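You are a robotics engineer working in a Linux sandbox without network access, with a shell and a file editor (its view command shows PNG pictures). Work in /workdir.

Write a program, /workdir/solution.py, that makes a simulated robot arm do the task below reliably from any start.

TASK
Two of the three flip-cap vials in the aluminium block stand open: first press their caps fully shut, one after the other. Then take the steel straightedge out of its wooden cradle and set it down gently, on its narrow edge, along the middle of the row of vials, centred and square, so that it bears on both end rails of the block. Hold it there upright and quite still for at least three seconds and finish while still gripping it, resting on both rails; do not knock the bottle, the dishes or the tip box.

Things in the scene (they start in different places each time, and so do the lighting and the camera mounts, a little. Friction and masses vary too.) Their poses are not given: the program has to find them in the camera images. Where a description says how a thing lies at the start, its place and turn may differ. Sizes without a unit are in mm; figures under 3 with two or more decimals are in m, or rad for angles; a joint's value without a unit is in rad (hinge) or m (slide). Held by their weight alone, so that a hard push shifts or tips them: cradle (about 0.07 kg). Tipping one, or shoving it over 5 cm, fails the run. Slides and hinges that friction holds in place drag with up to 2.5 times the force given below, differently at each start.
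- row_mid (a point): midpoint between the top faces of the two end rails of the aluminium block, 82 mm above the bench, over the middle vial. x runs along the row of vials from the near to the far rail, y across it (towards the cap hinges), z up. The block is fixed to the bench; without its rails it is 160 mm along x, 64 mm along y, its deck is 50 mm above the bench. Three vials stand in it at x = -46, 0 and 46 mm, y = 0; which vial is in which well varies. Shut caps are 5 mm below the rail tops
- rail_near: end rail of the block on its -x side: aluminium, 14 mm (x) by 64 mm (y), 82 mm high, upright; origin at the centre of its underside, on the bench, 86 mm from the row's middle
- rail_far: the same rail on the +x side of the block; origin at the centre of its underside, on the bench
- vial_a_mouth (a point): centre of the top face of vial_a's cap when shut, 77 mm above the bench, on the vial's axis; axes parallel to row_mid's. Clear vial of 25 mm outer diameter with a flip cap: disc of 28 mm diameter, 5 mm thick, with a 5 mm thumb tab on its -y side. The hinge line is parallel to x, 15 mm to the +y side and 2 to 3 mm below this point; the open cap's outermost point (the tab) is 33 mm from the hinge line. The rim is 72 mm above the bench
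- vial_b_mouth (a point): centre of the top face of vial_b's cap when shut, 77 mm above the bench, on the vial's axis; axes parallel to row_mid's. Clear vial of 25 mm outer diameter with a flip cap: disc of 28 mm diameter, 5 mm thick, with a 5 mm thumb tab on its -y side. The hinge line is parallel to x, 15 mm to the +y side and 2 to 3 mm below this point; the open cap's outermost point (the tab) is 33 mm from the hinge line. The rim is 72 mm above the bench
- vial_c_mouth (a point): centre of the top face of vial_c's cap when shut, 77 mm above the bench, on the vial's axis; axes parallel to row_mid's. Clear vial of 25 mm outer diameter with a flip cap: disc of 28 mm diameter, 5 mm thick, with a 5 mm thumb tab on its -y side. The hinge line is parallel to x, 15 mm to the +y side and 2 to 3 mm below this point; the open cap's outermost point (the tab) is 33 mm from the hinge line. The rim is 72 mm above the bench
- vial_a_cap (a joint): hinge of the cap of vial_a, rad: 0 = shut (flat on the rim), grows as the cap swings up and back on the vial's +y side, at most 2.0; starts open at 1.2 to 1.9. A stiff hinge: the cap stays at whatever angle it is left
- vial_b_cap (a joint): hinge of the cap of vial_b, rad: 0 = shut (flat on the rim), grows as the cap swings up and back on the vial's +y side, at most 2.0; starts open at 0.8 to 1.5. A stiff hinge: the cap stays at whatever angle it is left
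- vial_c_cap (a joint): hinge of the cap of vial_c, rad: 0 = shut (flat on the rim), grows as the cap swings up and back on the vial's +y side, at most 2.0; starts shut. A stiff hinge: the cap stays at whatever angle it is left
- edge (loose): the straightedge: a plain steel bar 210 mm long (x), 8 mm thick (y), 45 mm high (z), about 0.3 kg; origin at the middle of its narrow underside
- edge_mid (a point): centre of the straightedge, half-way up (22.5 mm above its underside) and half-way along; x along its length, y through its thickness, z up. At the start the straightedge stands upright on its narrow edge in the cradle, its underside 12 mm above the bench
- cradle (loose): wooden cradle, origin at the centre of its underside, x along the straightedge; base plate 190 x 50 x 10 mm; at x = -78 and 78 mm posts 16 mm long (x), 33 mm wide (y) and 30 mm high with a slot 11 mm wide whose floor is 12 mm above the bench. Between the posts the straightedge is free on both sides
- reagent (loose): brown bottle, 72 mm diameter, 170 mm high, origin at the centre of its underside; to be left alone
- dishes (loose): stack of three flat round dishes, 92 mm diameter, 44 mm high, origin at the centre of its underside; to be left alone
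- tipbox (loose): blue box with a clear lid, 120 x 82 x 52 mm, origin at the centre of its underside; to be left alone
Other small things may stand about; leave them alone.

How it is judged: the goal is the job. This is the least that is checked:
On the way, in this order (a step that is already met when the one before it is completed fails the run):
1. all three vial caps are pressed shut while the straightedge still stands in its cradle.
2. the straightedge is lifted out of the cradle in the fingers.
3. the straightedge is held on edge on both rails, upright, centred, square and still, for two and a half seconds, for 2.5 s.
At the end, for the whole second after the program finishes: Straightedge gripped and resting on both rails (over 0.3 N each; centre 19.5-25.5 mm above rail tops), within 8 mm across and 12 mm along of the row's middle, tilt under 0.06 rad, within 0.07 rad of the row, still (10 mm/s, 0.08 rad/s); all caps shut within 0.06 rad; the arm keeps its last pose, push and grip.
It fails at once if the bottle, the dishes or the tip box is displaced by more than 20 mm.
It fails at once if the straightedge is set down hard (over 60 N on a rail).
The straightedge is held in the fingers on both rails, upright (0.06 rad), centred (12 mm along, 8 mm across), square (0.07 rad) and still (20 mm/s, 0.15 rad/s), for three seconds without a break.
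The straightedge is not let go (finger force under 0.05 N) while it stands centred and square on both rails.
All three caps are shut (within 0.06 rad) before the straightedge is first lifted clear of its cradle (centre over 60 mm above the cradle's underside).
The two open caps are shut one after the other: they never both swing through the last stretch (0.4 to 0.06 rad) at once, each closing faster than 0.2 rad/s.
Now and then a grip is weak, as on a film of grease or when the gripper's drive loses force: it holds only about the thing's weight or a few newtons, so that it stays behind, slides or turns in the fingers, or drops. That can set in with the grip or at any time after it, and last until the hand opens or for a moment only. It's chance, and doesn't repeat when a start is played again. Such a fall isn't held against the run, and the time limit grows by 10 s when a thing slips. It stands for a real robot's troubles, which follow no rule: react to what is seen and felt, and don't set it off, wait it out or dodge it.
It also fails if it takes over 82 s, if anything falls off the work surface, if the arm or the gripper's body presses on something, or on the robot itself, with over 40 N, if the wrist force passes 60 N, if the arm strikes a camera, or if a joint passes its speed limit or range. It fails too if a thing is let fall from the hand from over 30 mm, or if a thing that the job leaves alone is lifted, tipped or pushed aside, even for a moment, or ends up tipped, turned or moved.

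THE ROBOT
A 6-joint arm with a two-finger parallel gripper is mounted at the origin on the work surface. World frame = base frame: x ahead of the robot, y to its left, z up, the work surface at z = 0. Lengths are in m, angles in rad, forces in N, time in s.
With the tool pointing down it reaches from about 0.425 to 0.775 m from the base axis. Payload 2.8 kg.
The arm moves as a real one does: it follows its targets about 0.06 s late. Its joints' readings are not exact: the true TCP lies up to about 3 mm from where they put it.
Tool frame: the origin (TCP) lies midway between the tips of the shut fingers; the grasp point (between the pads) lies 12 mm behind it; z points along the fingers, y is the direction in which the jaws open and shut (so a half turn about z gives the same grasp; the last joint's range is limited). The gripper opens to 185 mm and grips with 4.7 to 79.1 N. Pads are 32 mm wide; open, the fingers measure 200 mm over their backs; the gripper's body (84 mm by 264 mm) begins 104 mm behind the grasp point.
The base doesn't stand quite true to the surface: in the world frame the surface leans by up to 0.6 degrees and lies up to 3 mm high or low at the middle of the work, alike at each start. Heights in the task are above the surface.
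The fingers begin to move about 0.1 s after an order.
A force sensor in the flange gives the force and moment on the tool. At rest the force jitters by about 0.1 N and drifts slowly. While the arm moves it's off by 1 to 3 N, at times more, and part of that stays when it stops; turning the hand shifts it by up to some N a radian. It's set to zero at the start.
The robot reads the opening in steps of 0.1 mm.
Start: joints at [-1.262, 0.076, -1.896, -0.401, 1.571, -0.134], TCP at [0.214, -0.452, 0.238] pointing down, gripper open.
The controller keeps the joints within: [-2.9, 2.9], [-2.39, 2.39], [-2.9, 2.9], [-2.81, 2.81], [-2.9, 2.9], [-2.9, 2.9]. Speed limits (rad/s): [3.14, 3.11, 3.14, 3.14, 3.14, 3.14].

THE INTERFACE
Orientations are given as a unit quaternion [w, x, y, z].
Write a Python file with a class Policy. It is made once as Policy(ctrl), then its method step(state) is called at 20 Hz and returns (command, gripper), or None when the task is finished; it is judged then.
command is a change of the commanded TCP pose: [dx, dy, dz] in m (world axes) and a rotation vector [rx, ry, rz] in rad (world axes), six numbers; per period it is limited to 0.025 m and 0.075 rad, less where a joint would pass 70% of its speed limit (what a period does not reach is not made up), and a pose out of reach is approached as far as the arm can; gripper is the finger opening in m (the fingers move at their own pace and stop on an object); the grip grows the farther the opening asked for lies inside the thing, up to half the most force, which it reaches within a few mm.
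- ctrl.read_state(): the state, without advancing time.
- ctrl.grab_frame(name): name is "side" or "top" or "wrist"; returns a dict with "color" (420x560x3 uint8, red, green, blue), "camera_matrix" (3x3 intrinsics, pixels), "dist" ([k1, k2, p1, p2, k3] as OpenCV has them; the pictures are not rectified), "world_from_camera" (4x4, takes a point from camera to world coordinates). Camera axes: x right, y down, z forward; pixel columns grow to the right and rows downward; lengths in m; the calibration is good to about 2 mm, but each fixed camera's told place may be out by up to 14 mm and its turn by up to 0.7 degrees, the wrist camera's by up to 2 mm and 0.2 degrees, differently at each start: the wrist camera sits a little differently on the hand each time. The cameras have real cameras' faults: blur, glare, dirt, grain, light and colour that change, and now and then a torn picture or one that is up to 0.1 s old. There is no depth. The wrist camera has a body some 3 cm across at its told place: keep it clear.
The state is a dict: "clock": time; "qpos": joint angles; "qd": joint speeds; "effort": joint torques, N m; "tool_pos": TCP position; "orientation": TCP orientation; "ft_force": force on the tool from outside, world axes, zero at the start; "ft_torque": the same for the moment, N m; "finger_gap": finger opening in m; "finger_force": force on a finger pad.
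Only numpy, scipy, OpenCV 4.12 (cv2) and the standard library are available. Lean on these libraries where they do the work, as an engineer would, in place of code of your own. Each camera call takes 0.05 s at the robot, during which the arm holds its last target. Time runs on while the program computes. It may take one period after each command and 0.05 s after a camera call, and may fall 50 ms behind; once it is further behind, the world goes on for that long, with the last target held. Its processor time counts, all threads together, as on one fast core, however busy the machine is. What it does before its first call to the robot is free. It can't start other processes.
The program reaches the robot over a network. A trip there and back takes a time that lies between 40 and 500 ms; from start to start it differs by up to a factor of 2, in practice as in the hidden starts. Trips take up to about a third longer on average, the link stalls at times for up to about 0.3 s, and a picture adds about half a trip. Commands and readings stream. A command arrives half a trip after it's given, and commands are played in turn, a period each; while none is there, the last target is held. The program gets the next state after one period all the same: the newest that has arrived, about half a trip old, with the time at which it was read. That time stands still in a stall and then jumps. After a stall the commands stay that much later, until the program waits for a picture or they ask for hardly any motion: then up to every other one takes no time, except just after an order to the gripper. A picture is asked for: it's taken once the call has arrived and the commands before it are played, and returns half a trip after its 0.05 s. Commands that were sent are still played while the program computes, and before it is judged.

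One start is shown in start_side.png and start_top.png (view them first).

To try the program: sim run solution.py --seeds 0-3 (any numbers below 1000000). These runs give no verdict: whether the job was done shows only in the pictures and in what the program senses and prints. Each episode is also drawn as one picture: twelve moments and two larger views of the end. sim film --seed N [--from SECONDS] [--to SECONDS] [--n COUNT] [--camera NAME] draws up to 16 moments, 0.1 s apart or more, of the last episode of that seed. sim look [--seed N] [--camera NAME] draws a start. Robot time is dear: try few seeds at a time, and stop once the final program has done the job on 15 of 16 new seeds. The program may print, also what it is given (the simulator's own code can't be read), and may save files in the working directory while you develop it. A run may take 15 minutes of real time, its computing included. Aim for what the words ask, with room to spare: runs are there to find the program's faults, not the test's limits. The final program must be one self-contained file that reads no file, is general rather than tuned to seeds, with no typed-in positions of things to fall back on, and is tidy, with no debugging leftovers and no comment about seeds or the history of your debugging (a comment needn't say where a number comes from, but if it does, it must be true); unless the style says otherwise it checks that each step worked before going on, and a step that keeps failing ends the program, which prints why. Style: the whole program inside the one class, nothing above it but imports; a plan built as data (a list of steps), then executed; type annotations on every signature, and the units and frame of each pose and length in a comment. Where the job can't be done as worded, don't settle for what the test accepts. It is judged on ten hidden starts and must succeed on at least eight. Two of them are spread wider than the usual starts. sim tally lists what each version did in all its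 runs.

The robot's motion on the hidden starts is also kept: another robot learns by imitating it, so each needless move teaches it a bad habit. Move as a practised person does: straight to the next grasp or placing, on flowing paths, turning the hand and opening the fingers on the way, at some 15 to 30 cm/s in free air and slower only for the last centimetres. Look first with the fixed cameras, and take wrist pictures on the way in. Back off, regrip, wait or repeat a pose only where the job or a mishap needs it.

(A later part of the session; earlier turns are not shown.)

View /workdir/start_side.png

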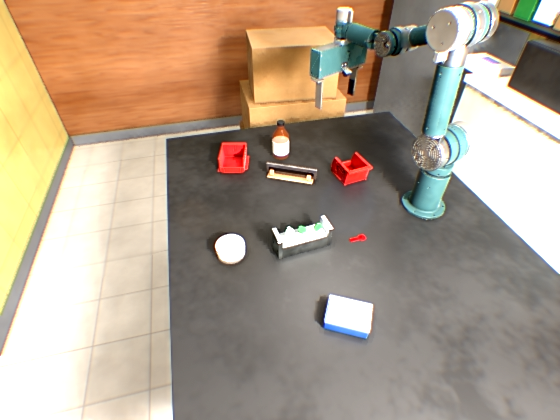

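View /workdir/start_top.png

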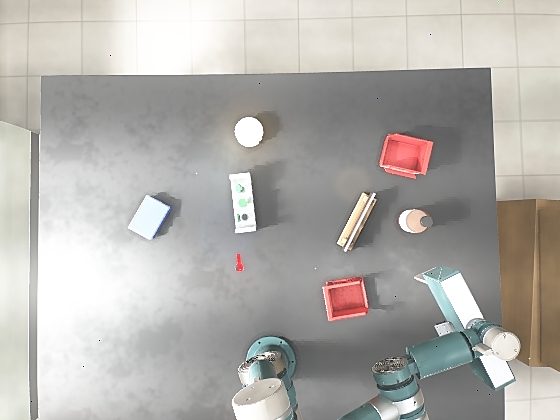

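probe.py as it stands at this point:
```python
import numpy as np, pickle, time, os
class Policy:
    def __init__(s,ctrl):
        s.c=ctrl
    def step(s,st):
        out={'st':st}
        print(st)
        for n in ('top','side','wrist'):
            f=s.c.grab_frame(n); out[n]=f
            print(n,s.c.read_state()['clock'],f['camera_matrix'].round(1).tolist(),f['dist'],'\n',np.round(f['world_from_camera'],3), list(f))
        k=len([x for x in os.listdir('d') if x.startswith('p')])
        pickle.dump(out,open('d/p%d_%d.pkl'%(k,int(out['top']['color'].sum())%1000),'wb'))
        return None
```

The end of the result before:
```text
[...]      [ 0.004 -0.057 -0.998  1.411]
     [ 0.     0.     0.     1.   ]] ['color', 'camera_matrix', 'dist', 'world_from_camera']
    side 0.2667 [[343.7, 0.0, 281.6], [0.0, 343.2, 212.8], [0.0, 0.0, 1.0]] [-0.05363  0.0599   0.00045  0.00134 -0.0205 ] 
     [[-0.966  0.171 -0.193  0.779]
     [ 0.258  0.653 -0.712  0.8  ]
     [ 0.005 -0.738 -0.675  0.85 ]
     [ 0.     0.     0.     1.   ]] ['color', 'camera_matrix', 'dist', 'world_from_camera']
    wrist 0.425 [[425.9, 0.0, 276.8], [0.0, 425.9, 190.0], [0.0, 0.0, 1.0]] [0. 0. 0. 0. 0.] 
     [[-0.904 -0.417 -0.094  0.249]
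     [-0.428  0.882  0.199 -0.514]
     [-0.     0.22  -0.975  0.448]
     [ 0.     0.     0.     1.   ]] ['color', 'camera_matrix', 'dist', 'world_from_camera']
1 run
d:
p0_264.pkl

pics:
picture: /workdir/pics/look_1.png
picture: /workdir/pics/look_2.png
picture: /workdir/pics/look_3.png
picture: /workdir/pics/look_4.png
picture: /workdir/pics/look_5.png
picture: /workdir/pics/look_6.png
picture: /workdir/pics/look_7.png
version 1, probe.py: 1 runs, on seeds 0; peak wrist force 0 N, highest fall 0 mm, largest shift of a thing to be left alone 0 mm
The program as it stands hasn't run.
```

```bash
cd /workdir; python3 -c "
import cv2,numpy as np
im=[cv2.imread(f'pics/look_{i}.png') for i in range(1,7)]
print(im[0].shape)
cv2.imwrite('m.png',np.vstack([np.hstack(im[:3]),np.hstack(im[3:])]))"; ls pics
```

View /workdir/m.png

View /workdir/pics/look_7.png

```text
(420, 560, 3)
look_1.png
look_2.png
look_3.png
look_4.png
look_5.png
look_6.png
look_7.png
```

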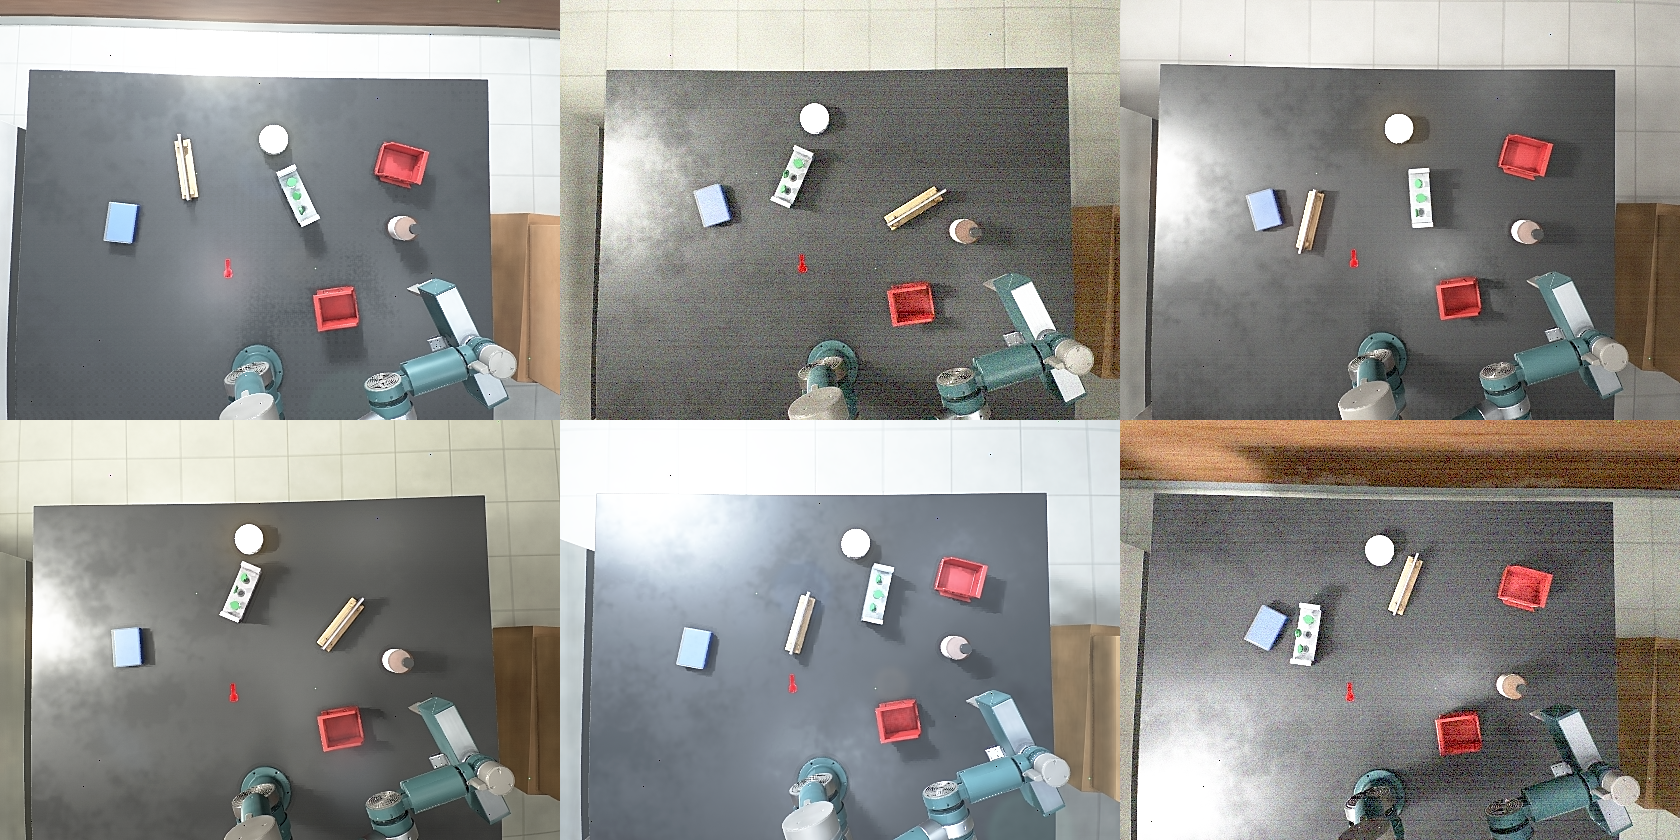

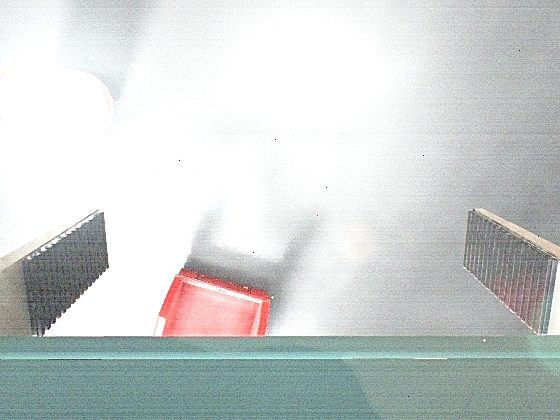

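```bash
cd /workdir; mkdir -p looks; for i in $(seq 1 36); do p=$(sim look --seed $i --camera top | awk '{print $2}'); cp $p looks/top_$i.png; done; python3 -c "
import cv2,numpy as np
im=[cv2.imread(f'looks/top_{i}.png')[80:300,90:450] for i in range(7,37)]
cv2.imwrite('m.png',np.vstack([np.hstack(im[i:i+5]) for i in range(0,30,5)]))
a=cv2.imread('start_side.png')[100:280,200:400];b=cv2.imread('start_top.png')[110:290,220:450]
cv2.imwrite('m2.png',cv2.resize(np.hstack([a,b]),None,fx=4,fy=4,interpolation=cv2.INTER_CUBIC))"
```

View /workdir/m.png

View /workdir/m2.png

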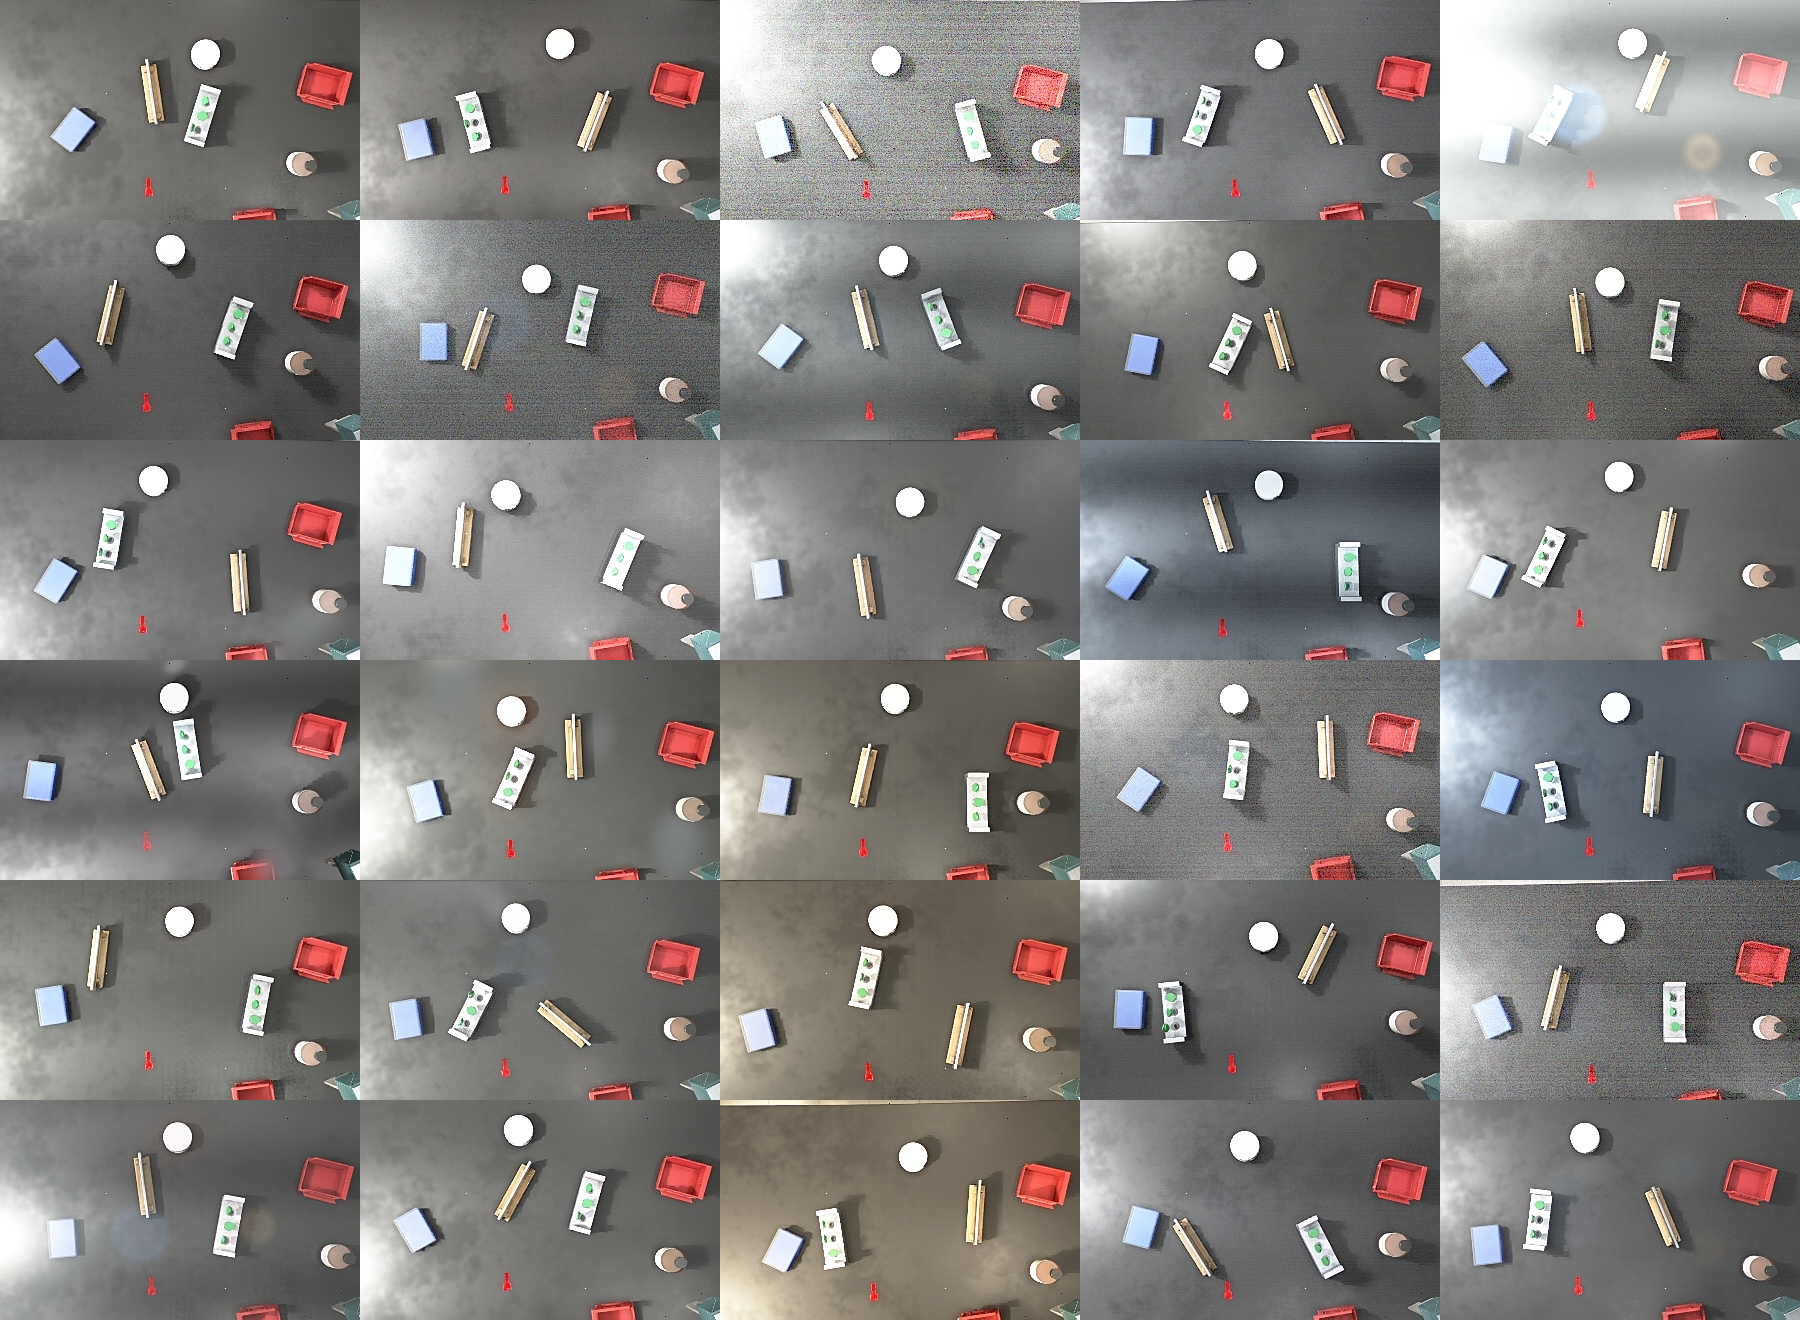

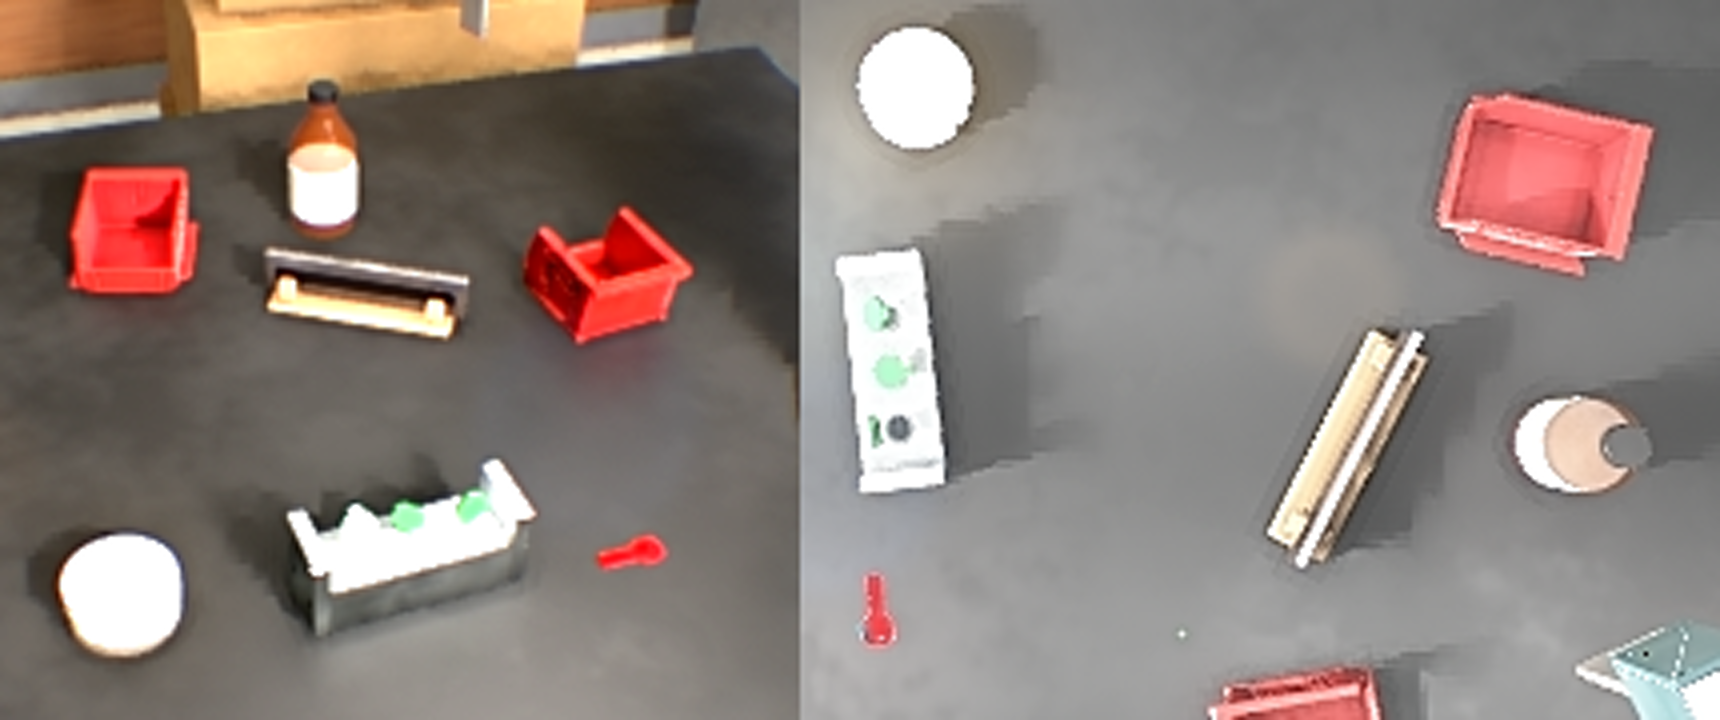

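```bash
cd /workdir; cat > coarse.py <<'E'
import numpy as np, cv2
def project(f,P):
    T=np.linalg.inv(f['world_from_camera'])
    p=P.reshape(-1,3)@T[:3,:3].T+T[:3,3]
    return cv2.projectPoints(p,np.zeros(3),np.zeros(3),f['camera_matrix'],np.asarray(f['dist'],float))[0].reshape(P.shape[:-1]+(2,))
def plan_view(f,origin,u,v,size):
    T=np.linalg.inv(f['world_from_camera'])
    H=np.column_stack([T[:3,:3]@u,T[:3,:3]@v,T[:3,:3]@origin+T[:3,3]])
    mx,my=cv2.initUndistortRectifyMap(f['camera_matrix'],np.asarray(f['dist'],float),np.linalg.inv(H),np.eye(3),size,cv2.CV_32FC1)
    return cv2.remap(f['color'],mx,my,cv2.INTER_LINEAR,borderMode=cv2.BORDER_REPLICATE).astype(np.float32)
S=0.004
def find(f,kind):
    z={'block':0.065,'cradle':0.02}[kind]
    o=np.array([0.22,-0.56,z]);im=plan_view(f,o,np.array([S,0,0]),np.array([0,S,0]),(180,280))
    im=cv2.GaussianBlur(im,(0,0),0.8)
    r,g,b=cv2.split(im);gray=im.mean(2)
    tint=g-np.maximum(r,b) if kind=='block' else np.minimum(r,g)-b
    if kind=='block': tint=g-(r+b)/2
    X,Y=np.meshgrid(np.arange(-29,30)*S,np.arange(-29,30)*S)
    best=[];
    for a in np.radians(np.arange(-90,90,5)):
        x=X*np.cos(a)+Y*np.sin(a);y=-X*np.sin(a)+Y*np.cos(a)
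        w=0.032 if kind=='block' else 0.025
        ins=(abs(x)<.094)&(abs(y)<w)
        L=(abs(x)<.094)&(y>w+.004)&(y<w+.018);R=L[::-1,::-1]
        E=(abs(x)>.1)&(abs(x)<.114)&(abs(y)<w)
        def c(im,p,n): return cv2.filter2D(im,-1,(p/p.sum()-n/n.sum()).astype(np.float32))
        shape=np.minimum(np.minimum(c(gray,ins,L),c(gray,ins,R)),c(gray,ins,E))
        if kind=='block':
            core=(abs(x)<.06)&(abs(y)<.02);col=c(tint,core,ins&~core)
        else: col=c(tint,ins,L|R)
        best.append(np.maximum(shape,0)*np.maximum(col,0))
    best=np.array(best);k,i,j=np.unravel_index(best.argmax(),best.shape)
    m=best.max(0);s=m[i,j];cv2.circle(m,(int(j),int(i)),22,0,-1)
    return np.array([o[0]+j*S,o[1]+i*S,np.radians(-90+5*k)]),s,m.max(),z
if __name__=='__main__':
    import pickle,time
    f=pickle.load(open('d/p0_264.pkl','rb'))['top'];ims=[]
    for i in range(1,37):
        im=cv2.imread(f'looks/top_{i}.png');f['color']=im[...,::-1].copy();o=[]
        for kind,c in(('block',(0,0,255)),('cradle',(255,0,0))):
            t=time.process_time();p,s,s2,z=find(f,kind);t=time.process_time()-t
            o+=[p.round(3),round(s),round(s2)]
            R=np.array([[np.cos(p[2]),-np.sin(p[2])],[np.sin(p[2]),np.cos(p[2])]])
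            P=np.array([[1,1],[1,-1],[-1,-1],[-1,1]])*[.095,.03]@R.T+p[:2]
            cv2.polylines(im,[project(f,np.c_[P,[z]*4]).round().astype(np.int32)],True,c)
        print(i,*o,round(t,2));ims.append(im[100:280,130:430])
    cv2.imwrite('m.png',np.vstack([np.hstack(ims[i:i+6]) for i in range(0,36,6)]))
E
python3 coarse.py
```

View /workdir/m.png

```text
1 [ 0.552 -0.1    0.436] 2023 289 [0.636 0.26  0.175] 1831 123 0.37
2 [ 0.608  0.108 -0.436] 1393 317 [ 0.508 -0.284 -1.047] 2237 353 0.37
3 [ 0.544 -0.108  0.   ] 2377 118 [ 0.468  0.244 -0.175] 735 295 0.39
4 [ 0.624  0.08  -0.349] 1796 226 [ 0.524 -0.244 -0.698] 1669 227 0.38
5 [ 0.62  -0.164 -0.175] 1662 158 [ 0.524  0.08  -0.262] 1495 217 0.4
6 [ 0.488  0.252 -0.175] 1184 272 [ 0.648 -0.064 -0.349] 1712 215 0.38
7 [ 0.552 -0.084 -0.349] 2335 199 [0.624 0.076 0.175] 1646 226 0.41
8 [0.528 0.196 0.262] 1555 265 [ 0.532 -0.192 -0.349] 1717 173 0.41
9 [ 0.504 -0.24   0.262] 1474 249 [0.5   0.176 0.524] 817 147 0.36
10 [ 0.544  0.172 -0.262] 1028 204 [ 0.556 -0.232  0.436] 1774 244 0.38
11 [ 0.664 -0.132 -0.349] 76 66 [ 0.66  -0.124 -0.349] 666 134 0.39
12 [ 0.576 -0.184 -0.349] 2737 246 [ 0.616  0.216 -0.175] 868 198 0.41
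13 [ 0.612 -0.144 -0.262] 1826 198 [ 0.536  0.188 -0.262] 949 162 0.38
14 [ 0.6   -0.14   0.436] 1675 206 [0.604 0.1   0.262] 1129 211 0.39
15 [ 0.524  0.076 -0.436] 1814 188 [ 0.536 -0.076  0.262] 1364 233 0.41
16 [ 0.568 -0.156 -0.175] 1717 204 [0.592 0.116 0.175] 1089 206 0.4
17 [ 0.6    0.212 -0.175] 1337 237 [ 0.464 -0.208  0.087] 1539 209 0.43
18 [ 0.54  -0.276 -0.436] 1364 208 [ 0.608  0.236 -0.087] 474 107 0.37
19 [ 0.544 -0.26  -0.436] 2430 173 [0.452 0.1   0.175] 1201 166 0.38
20 [ 0.504 -0.296  0.   ] 2555 178 [0.652 0.124 0.349] 1592 275 0.39
21 [ 0.54   0.228 -0.349] 949 187 [ 0.604 -0.16  -0.175] 1478 348 0.39
22 [ 0.632 -0.036  0.175] 2191 233 [0.568 0.088 0.349] 1502 241 0.38
23 [ 0.54   0.072 -0.349] 1289 304 [ 0.636 -0.124  0.   ] 1864 224 0.39
24 [ 0.464 -0.26   0.   ] 3348 379 [ 0.548  0.104 -0.175] 1452 191 0.39
25 [ 0.568  0.064 -0.087] 1359 314 [ 0.636 -0.232  0.087] 1394 159 0.4
26 [0.496 0.204 0.175] 999 168 [ 0.52  -0.124 -0.087] 1985 255 0.39
27 [ 0.52  -0.256 -0.175] 2582 215 [ 0.672  0.252 -0.087] 845 274 0.38
28 [ 0.496  0.204 -0.436] 911 261 [ 0.46  -0.092  0.873] 1767 266 0.37
29 [ 0.6    0.096 -0.175] 1667 284 [ 0.424 -0.208 -0.175] 1693 214 0.38
30 [0.496 0.264 0.   ] 1296 192 [ 0.684 -0.2   -0.436] 1600 217 0.39
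31 [ 0.496 -0.184  0.   ] 2222 349 [ 0.536  0.196 -0.262] 829 144 0.38
32 [ 0.516 -0.168 -0.175] 2204 100 [0.648 0.104 0.175] 619 168 0.39
33 [ 0.592 -0.164 -0.262] 2484 142 [ 0.624  0.068 -0.524] 1387 201 0.39
34 [0.472 0.204 0.175] 919 471 [ 0.556 -0.26  -0.087] 2034 343 0.4
35 [ 0.448 -0.2    0.436] 2339 250 [0.448 0.2   0.611] 847 115 0.41
36 [ 0.536  0.244 -0.087] 1145 201 [ 0.548 -0.152  0.436] 1686 186 0.39
```

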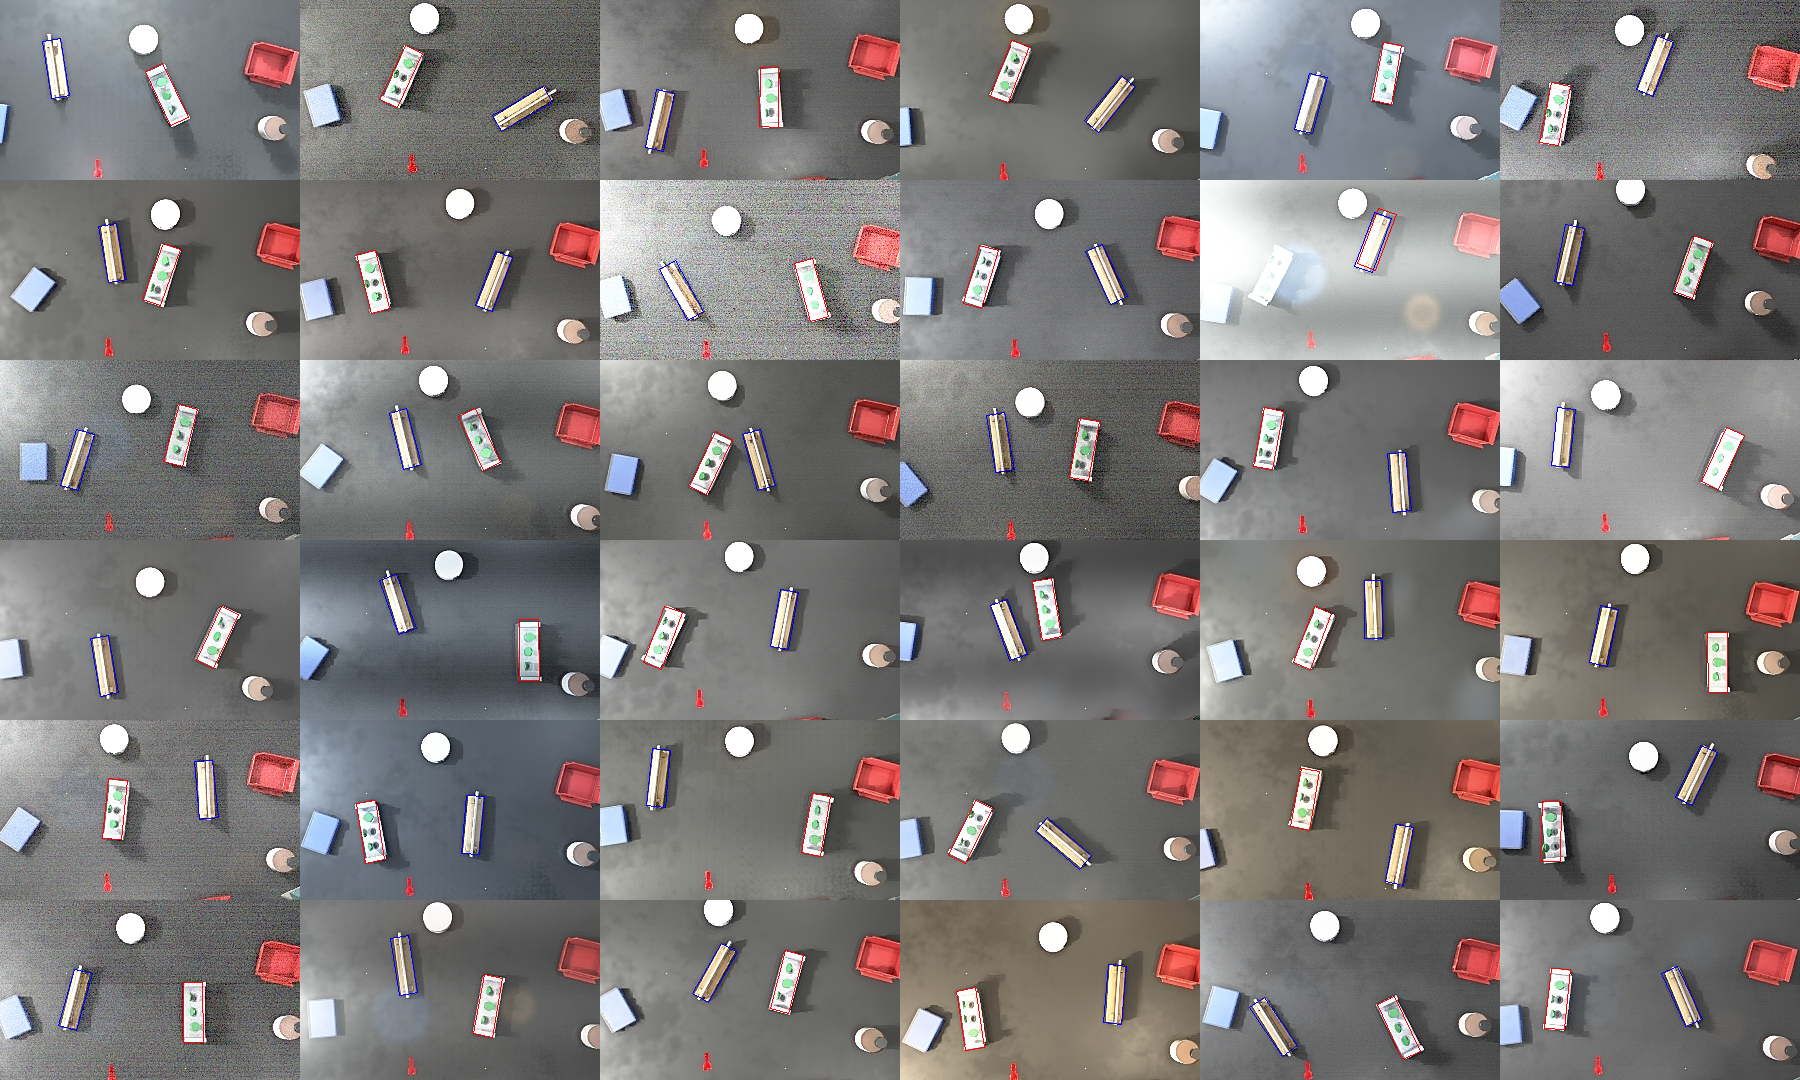

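```bash
cd /workdir; cat > probe.py <<'E'
import pickle, time
from scipy.spatial.transform import Rotation as Ro
E
sed '/^if __name__/,$d' coarse.py >> probe.py
cat >> probe.py <<'E'
def down(y): return Ro.from_euler('z',y)*Ro.from_euler('x',np.pi)
class Policy:
    def __init__(s,ctrl):
        s.c=ctrl;s.g=s.run();s.grip=.185
    def step(s,st):
        s.st=st;return next(s.g,None)
    def move(s,p,yaw):
        p=np.array(p);d=p-s.p;r=(down(yaw)*s.R.inv()).as_rotvec()
        n=int(max(np.linalg.norm(d)/.25,np.linalg.norm(r)/.8,.5)*20)
        u=np.linspace(0,1,n+1);u=3*u*u-2*u**3
        for k in np.diff(u): yield np.r_[d*k,r*k],s.grip
        s.p=p;s.R=down(yaw)
        for k in range(12): yield np.zeros(6),s.grip
    def run(s):
        st=s.st;s.p=st['tool_pos'];s.R=Ro.from_quat(st['orientation'],scalar_first=True)
        out={n:s.c.grab_frame(n) for n in('top','side')}
        print(s.c.read_state()['clock'])
        b,sc,_,_=find(out['top'],'block');c=find(out['top'],'cradle')[0]
        if sc<400: b=find(out['side'],'block')[0]
        print(s.c.read_state()['clock'])
        out.update(b=b,c=c,w=[])
        for o,dx,dy,z,g in[(b,0,-.08,.24,.06),(b,0,.04,.18,0),(b,-.02,0,.15,0),(c,0,0,.18,.05),(c,0,0,.11,.05)]:
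            s.grip=g;ca,sa=np.cos(o[2]),np.sin(o[2])
            yield from s.move([o[0]+ca*dx-sa*dy,o[1]+sa*dx+ca*dy,z],o[2])
            t=s.st['clock'];f=s.c.grab_frame('wrist');f['st']=s.c.read_state();out['w'].append(f)
            print(round(t,2),round(f['st']['clock']-t,2),((f['st']['tool_pos']-s.p)*1e3).round(2),(Ro.from_quat(f['st']['orientation'],scalar_first=True)*s.R.inv()).as_rotvec().round(4),f['st']['ft_force'].round(2),f['st']['ft_torque'].round(3),f['st']['qpos'].round(2),f['st']['finger_gap'])
        n='d/w_%d_%d.pkl'%(b[0]*1e3,b[1]*1e3);print(n)
        pickle.dump(out,open(n,'wb'))
E
sim run probe.py --seeds 0-2; sim run probe.py --seeds 9; sim run probe.py --seeds 11;  sim run probe.py --seeds 20
python3 -c "
import cv2,numpy as np,pickle,glob
D=[pickle.load(open(n,'rb')) for n in sorted(glob.glob('d/w_*'))]
for k in (0,1): cv2.imwrite(f'm{k}.png',np.vstack([np.hstack([d['w'][i]['color'] for i in (0,1,3,4)]) for d in D[3*k:3*k+3]])[...,::-1])"
```

View /workdir/m0.png

View /workdir/m1.png

```text
seed 0: ran (12.64 s, 0.82 s of it while the program computed)
  peaks (forces smoothed over 0.04 s; joint_speed as a share of its limit): {'wrist_N': 3.67, 'joint_speed': 0.41}
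  printed:
    0.2667
    1.0833
    4.48 0.16 [ 0.04 -0.05  0.83] [-0.0011 -0.0018  0.0008] [-6.37 -0.89 -0.13] [-0.005  0.216  0.038] [ 0.24  0.18 -1.77 -0.38  1.57  0.76] 0.060048
    5.74 0.16 [ 0.57 -0.63  1.36] [-0.0014 -0.0026 -0.0003] [-6.27 -0.85 -0.23] [-0.015  0.221  0.032] [ 0.38  0.49 -1.54 -0.46  1.57  0.9 ] 0.000432
    7.0 0.16 [ 0.17 -0.63  1.36] [-0.0014 -0.0026 -0.0002] [-6.46 -0.32  0.  ] [-0.013  0.226  0.041] [ 0.36  0.43 -1.77 -0.63  1.57  0.88] 0.000432
    9.86 0.18 [-0.21 -1.34  1.  ] [ 0.0003 -0.0023 -0.0014] [-12.35  -7.33  -0.07] [-0.239  0.419  0.13 ] [-0.5   0.54 -1.46 -0.43  1.57 -0.85] 0.050004
    11.14 0.17 [ 0.16 -0.58  0.73] [ 0.0006 -0.0019 -0.0001] [-12.51  -7.55  -0.55] [-0.249  0.423  0.125] [-0.5   0.64 -1.58 -0.64  1.57 -0.85] 0.050004
    d/w_544_260.pkl
seed 1: ran (10.92 s, 0.82 s of it while the program computed)
  peaks (forces smoothed over 0.04 s; joint_speed as a share of its limit): {'wrist_N': 3.93, 'joint_speed': 0.39}
  printed:
    0.225
    1.0417
    3.59 0.13 [0.21 0.19 0.63] [ 0.0006 -0.0016  0.0011] [ 1.59 10.11 -0.25] [ 0.074 -0.004  0.165] [-0.4   0.34 -1.55 -0.32  1.57 -0.83] 0.060048
    4.83 0.12 [ 0.6  -0.64  1.17] [ 0.0011 -0.0027 -0.0003] [1.46 9.7  0.1 ] [ 0.066 -0.01   0.162] [-0.24  0.24 -1.94 -0.6   1.57 -0.68] 0.000432
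    6.05 0.12 [-0.13 -1.21  0.08] [ 0.0012 -0.0008 -0.0017] [ 1.08 10.09  0.14] [ 0.07  -0.007  0.167] [-0.32  0.31 -1.98 -0.71  1.57 -0.76] 0.000432
    8.22 0.13 [-0.07 -0.1   0.8 ] [-0.0002 -0.0021  0.0008] [2.35 7.98 0.11] [ 0.054 -0.017  0.138] [ 0.29  0.59 -1.38 -0.4   1.57  0.11] 0.050004
    9.46 0.13 [ 0.26 -0.57  0.73] [-0.0002 -0.0019 -0.    ] [2.4  8.39 0.13] [ 0.057 -0.018  0.146] [ 0.29  0.68 -1.49 -0.6   1.57  0.11] 0.050004
    d/w_544_-96.pkl
seed 2: ran (11.52 s, 0.8 s of it while the program computed)
  peaks (forces smoothed over 0.04 s; joint_speed as a share of its limit): {'wrist_N': 3.71, 'joint_speed': 0.28}
  printed:
    0.2167
    1.0083
    4.06 0.14 [0.06 0.19 0.79] [-0.001  -0.0017  0.0011] [0.14 1.3  0.36] [-0.001 -0.004 -0.   ] [-0.01  0.27 -1.65 -0.35  1.57  0.42] 0.060048
    5.29 0.12 [ 0.56 -0.28  1.3 ] [-0.0015 -0.0027  0.0004] [-0.13  1.61 -0.06] [ 0.003  0.001 -0.008] [ 0.16  0.51 -1.51 -0.45  1.57  0.6 ] 0.000432
    6.53 0.12 [-0.27 -0.53  0.89] [-0.0012 -0.0016 -0.0001] [ 0.44  1.67 -0.15] [-0.003 -0.002 -0.006] [ 0.12  0.45 -1.73 -0.62  1.57  0.56] 0.000432
    8.84 0.13 [ 0.   -0.77  0.81] [-0.0017 -0.0009 -0.0007] [ 0.49 -0.08 -0.  ] [ 0.011 -0.002 -0.002] [-0.58  0.32 -1.82 -0.57  1.57  0.46] 0.050004
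    10.07 0.13 [ 0.26 -0.45  0.77] [-0.0016 -0.0008  0.0001] [ 0.01 -0.08 -0.32] [ 0.02  -0.006 -0.   ] [-0.58  0.45 -1.94 -0.82  1.57  0.46] 0.050004
    d/w_604_132.pkl
seed 0 drawn, picture: /workdir/pics/film_4_0.png
seed 1 drawn, picture: /workdir/pics/film_4_1.png
seed 2 drawn, picture: /workdir/pics/film_4_2.png
3 run
seed 9: ran (10.77 s, 0.82 s of it while the program computed)
  peaks (forces smoothed over 0.04 s; joint_speed as a share of its limit): {'wrist_N': 3.79, 'joint_speed': 0.42}
  printed:
    0.2083
    1.025
    3.33 0.12 [ 0.75 -0.03  1.33] [-0.0004 -0.0028  0.0012] [-2.22  4.89 -0.24] [-0.015 -0.028 -0.073] [-0.61  0.4  -1.46 -0.29  1.57 -0.88] 0.060048
    4.54 0.12 [-0.06 -0.64  0.53] [ 0.0012 -0.0016 -0.0006] [-2.42  4.81 -0.05] [-0.02  -0.024 -0.064] [-0.47  0.27 -1.88 -0.59  1.57 -0.73] 0.000432
    5.76 0.12 [ 0.03 -1.2   0.67] [ 0.0004 -0.0022 -0.0014] [-2.28  4.79 -0.67] [-0.015 -0.017 -0.056] [-0.55  0.35 -1.91 -0.69  1.57 -0.81] 0.000432
    8.12 0.12 [ 0.01 -0.22  0.78] [ 0.0007 -0.0018  0.0006] [-3.63  5.46 -0.23] [-0.018 -0.03  -0.087] [ 0.23  0.28 -1.87 -0.59  1.57 -0.38] 0.050004
    9.34 0.11 [ 0.27 -0.55  0.78] [ 0.0007 -0.0017 -0.0001] [-3.77  5.18 -0.19] [-0.015 -0.029 -0.087] [ 0.23  0.42 -1.99 -0.84  1.57 -0.38] 0.050004
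    d/w_524_-224.pkl
seed 9 drawn, picture: /workdir/pics/film_5_9.png
1 run
seed 11: stopped at 6.68 s: the force at the wrist passed 60 N (6.68 s, 1.16 s of it while the program computed)
  peaks (forces smoothed over 0.04 s; joint_speed as a share of its limit): {'wrist_N': 60.32, 'joint_speed': 0.56}
  printed:
    0.2
    1.3667
    4.86 0.12 [ 0.1  -0.72  1.04] [ 0.0013 -0.0012 -0.0003] [3.01 3.96 0.24] [ 0.013  0.008 -0.031] [-0.87  0.51 -1.28 -0.22  1.57 -2.09] 0.060048
    6.08 0.12 [ 0.36 -0.23  0.09] [ 0.0033 -0.0006  0.0002] [2.72 4.5  0.35] [ 0.001  0.015 -0.032] [-0.97  0.3  -1.85 -0.57  1.57 -2.19] 0.000432
seed 11 drawn, picture: /workdir/pics/film_6_11.png
1 run
seed 20: ran (10.81 s, 0.78 s of it while the program computed)
  peaks (forces smoothed over 0.04 s; joint_speed as a share of its limit): {'wrist_N': 3.89, 'joint_speed': 0.4}
  printed:
    0.25
    1.025
    3.03 0.14 [-0.24 -0.54  0.71] [-0.0001 -0.0016 -0.0005] [-6.13 -6.11  0.21] [-0.056  0.062 -0.082] [-0.77  0.46 -1.36 -0.25  1.57 -0.77] 0.060048
    4.28 0.14 [ 0.39 -0.27  0.83] [ 0.0004 -0.0024  0.0004] [-5.78 -5.77  0.32] [-0.049  0.064 -0.082] [-0.62  0.36 -1.76 -0.55  1.57 -0.62] 0.000432
    5.52 0.14 [-0.3  -0.66 -0.23] [ 0.0007 -0.0007 -0.0008] [-6.16 -5.71  0.24] [-0.041  0.06  -0.073] [-0.7   0.41 -1.81 -0.65  1.57 -0.7 ] 0.000432
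    8.11 0.14 [ 0.06 -0.12  0.8 ] [ 0.0003 -0.002   0.0006] [-6.04 -8.57  0.17] [-0.075  0.056 -0.143] [ 0.07  0.57 -1.42 -0.41  1.57 -0.28] 0.050004
    9.35 0.12 [ 0.23 -0.54  0.73] [ 0.0003 -0.0018 -0.0001] [-5.89 -8.57  0.35] [-0.083  0.066 -0.131] [ 0.07  0.66 -1.53 -0.62  1.57 -0.28] 0.050004
    d/w_508_-320.pkl
seed 20 drawn, picture: /workdir/pics/film_7_20.png
1 run
```

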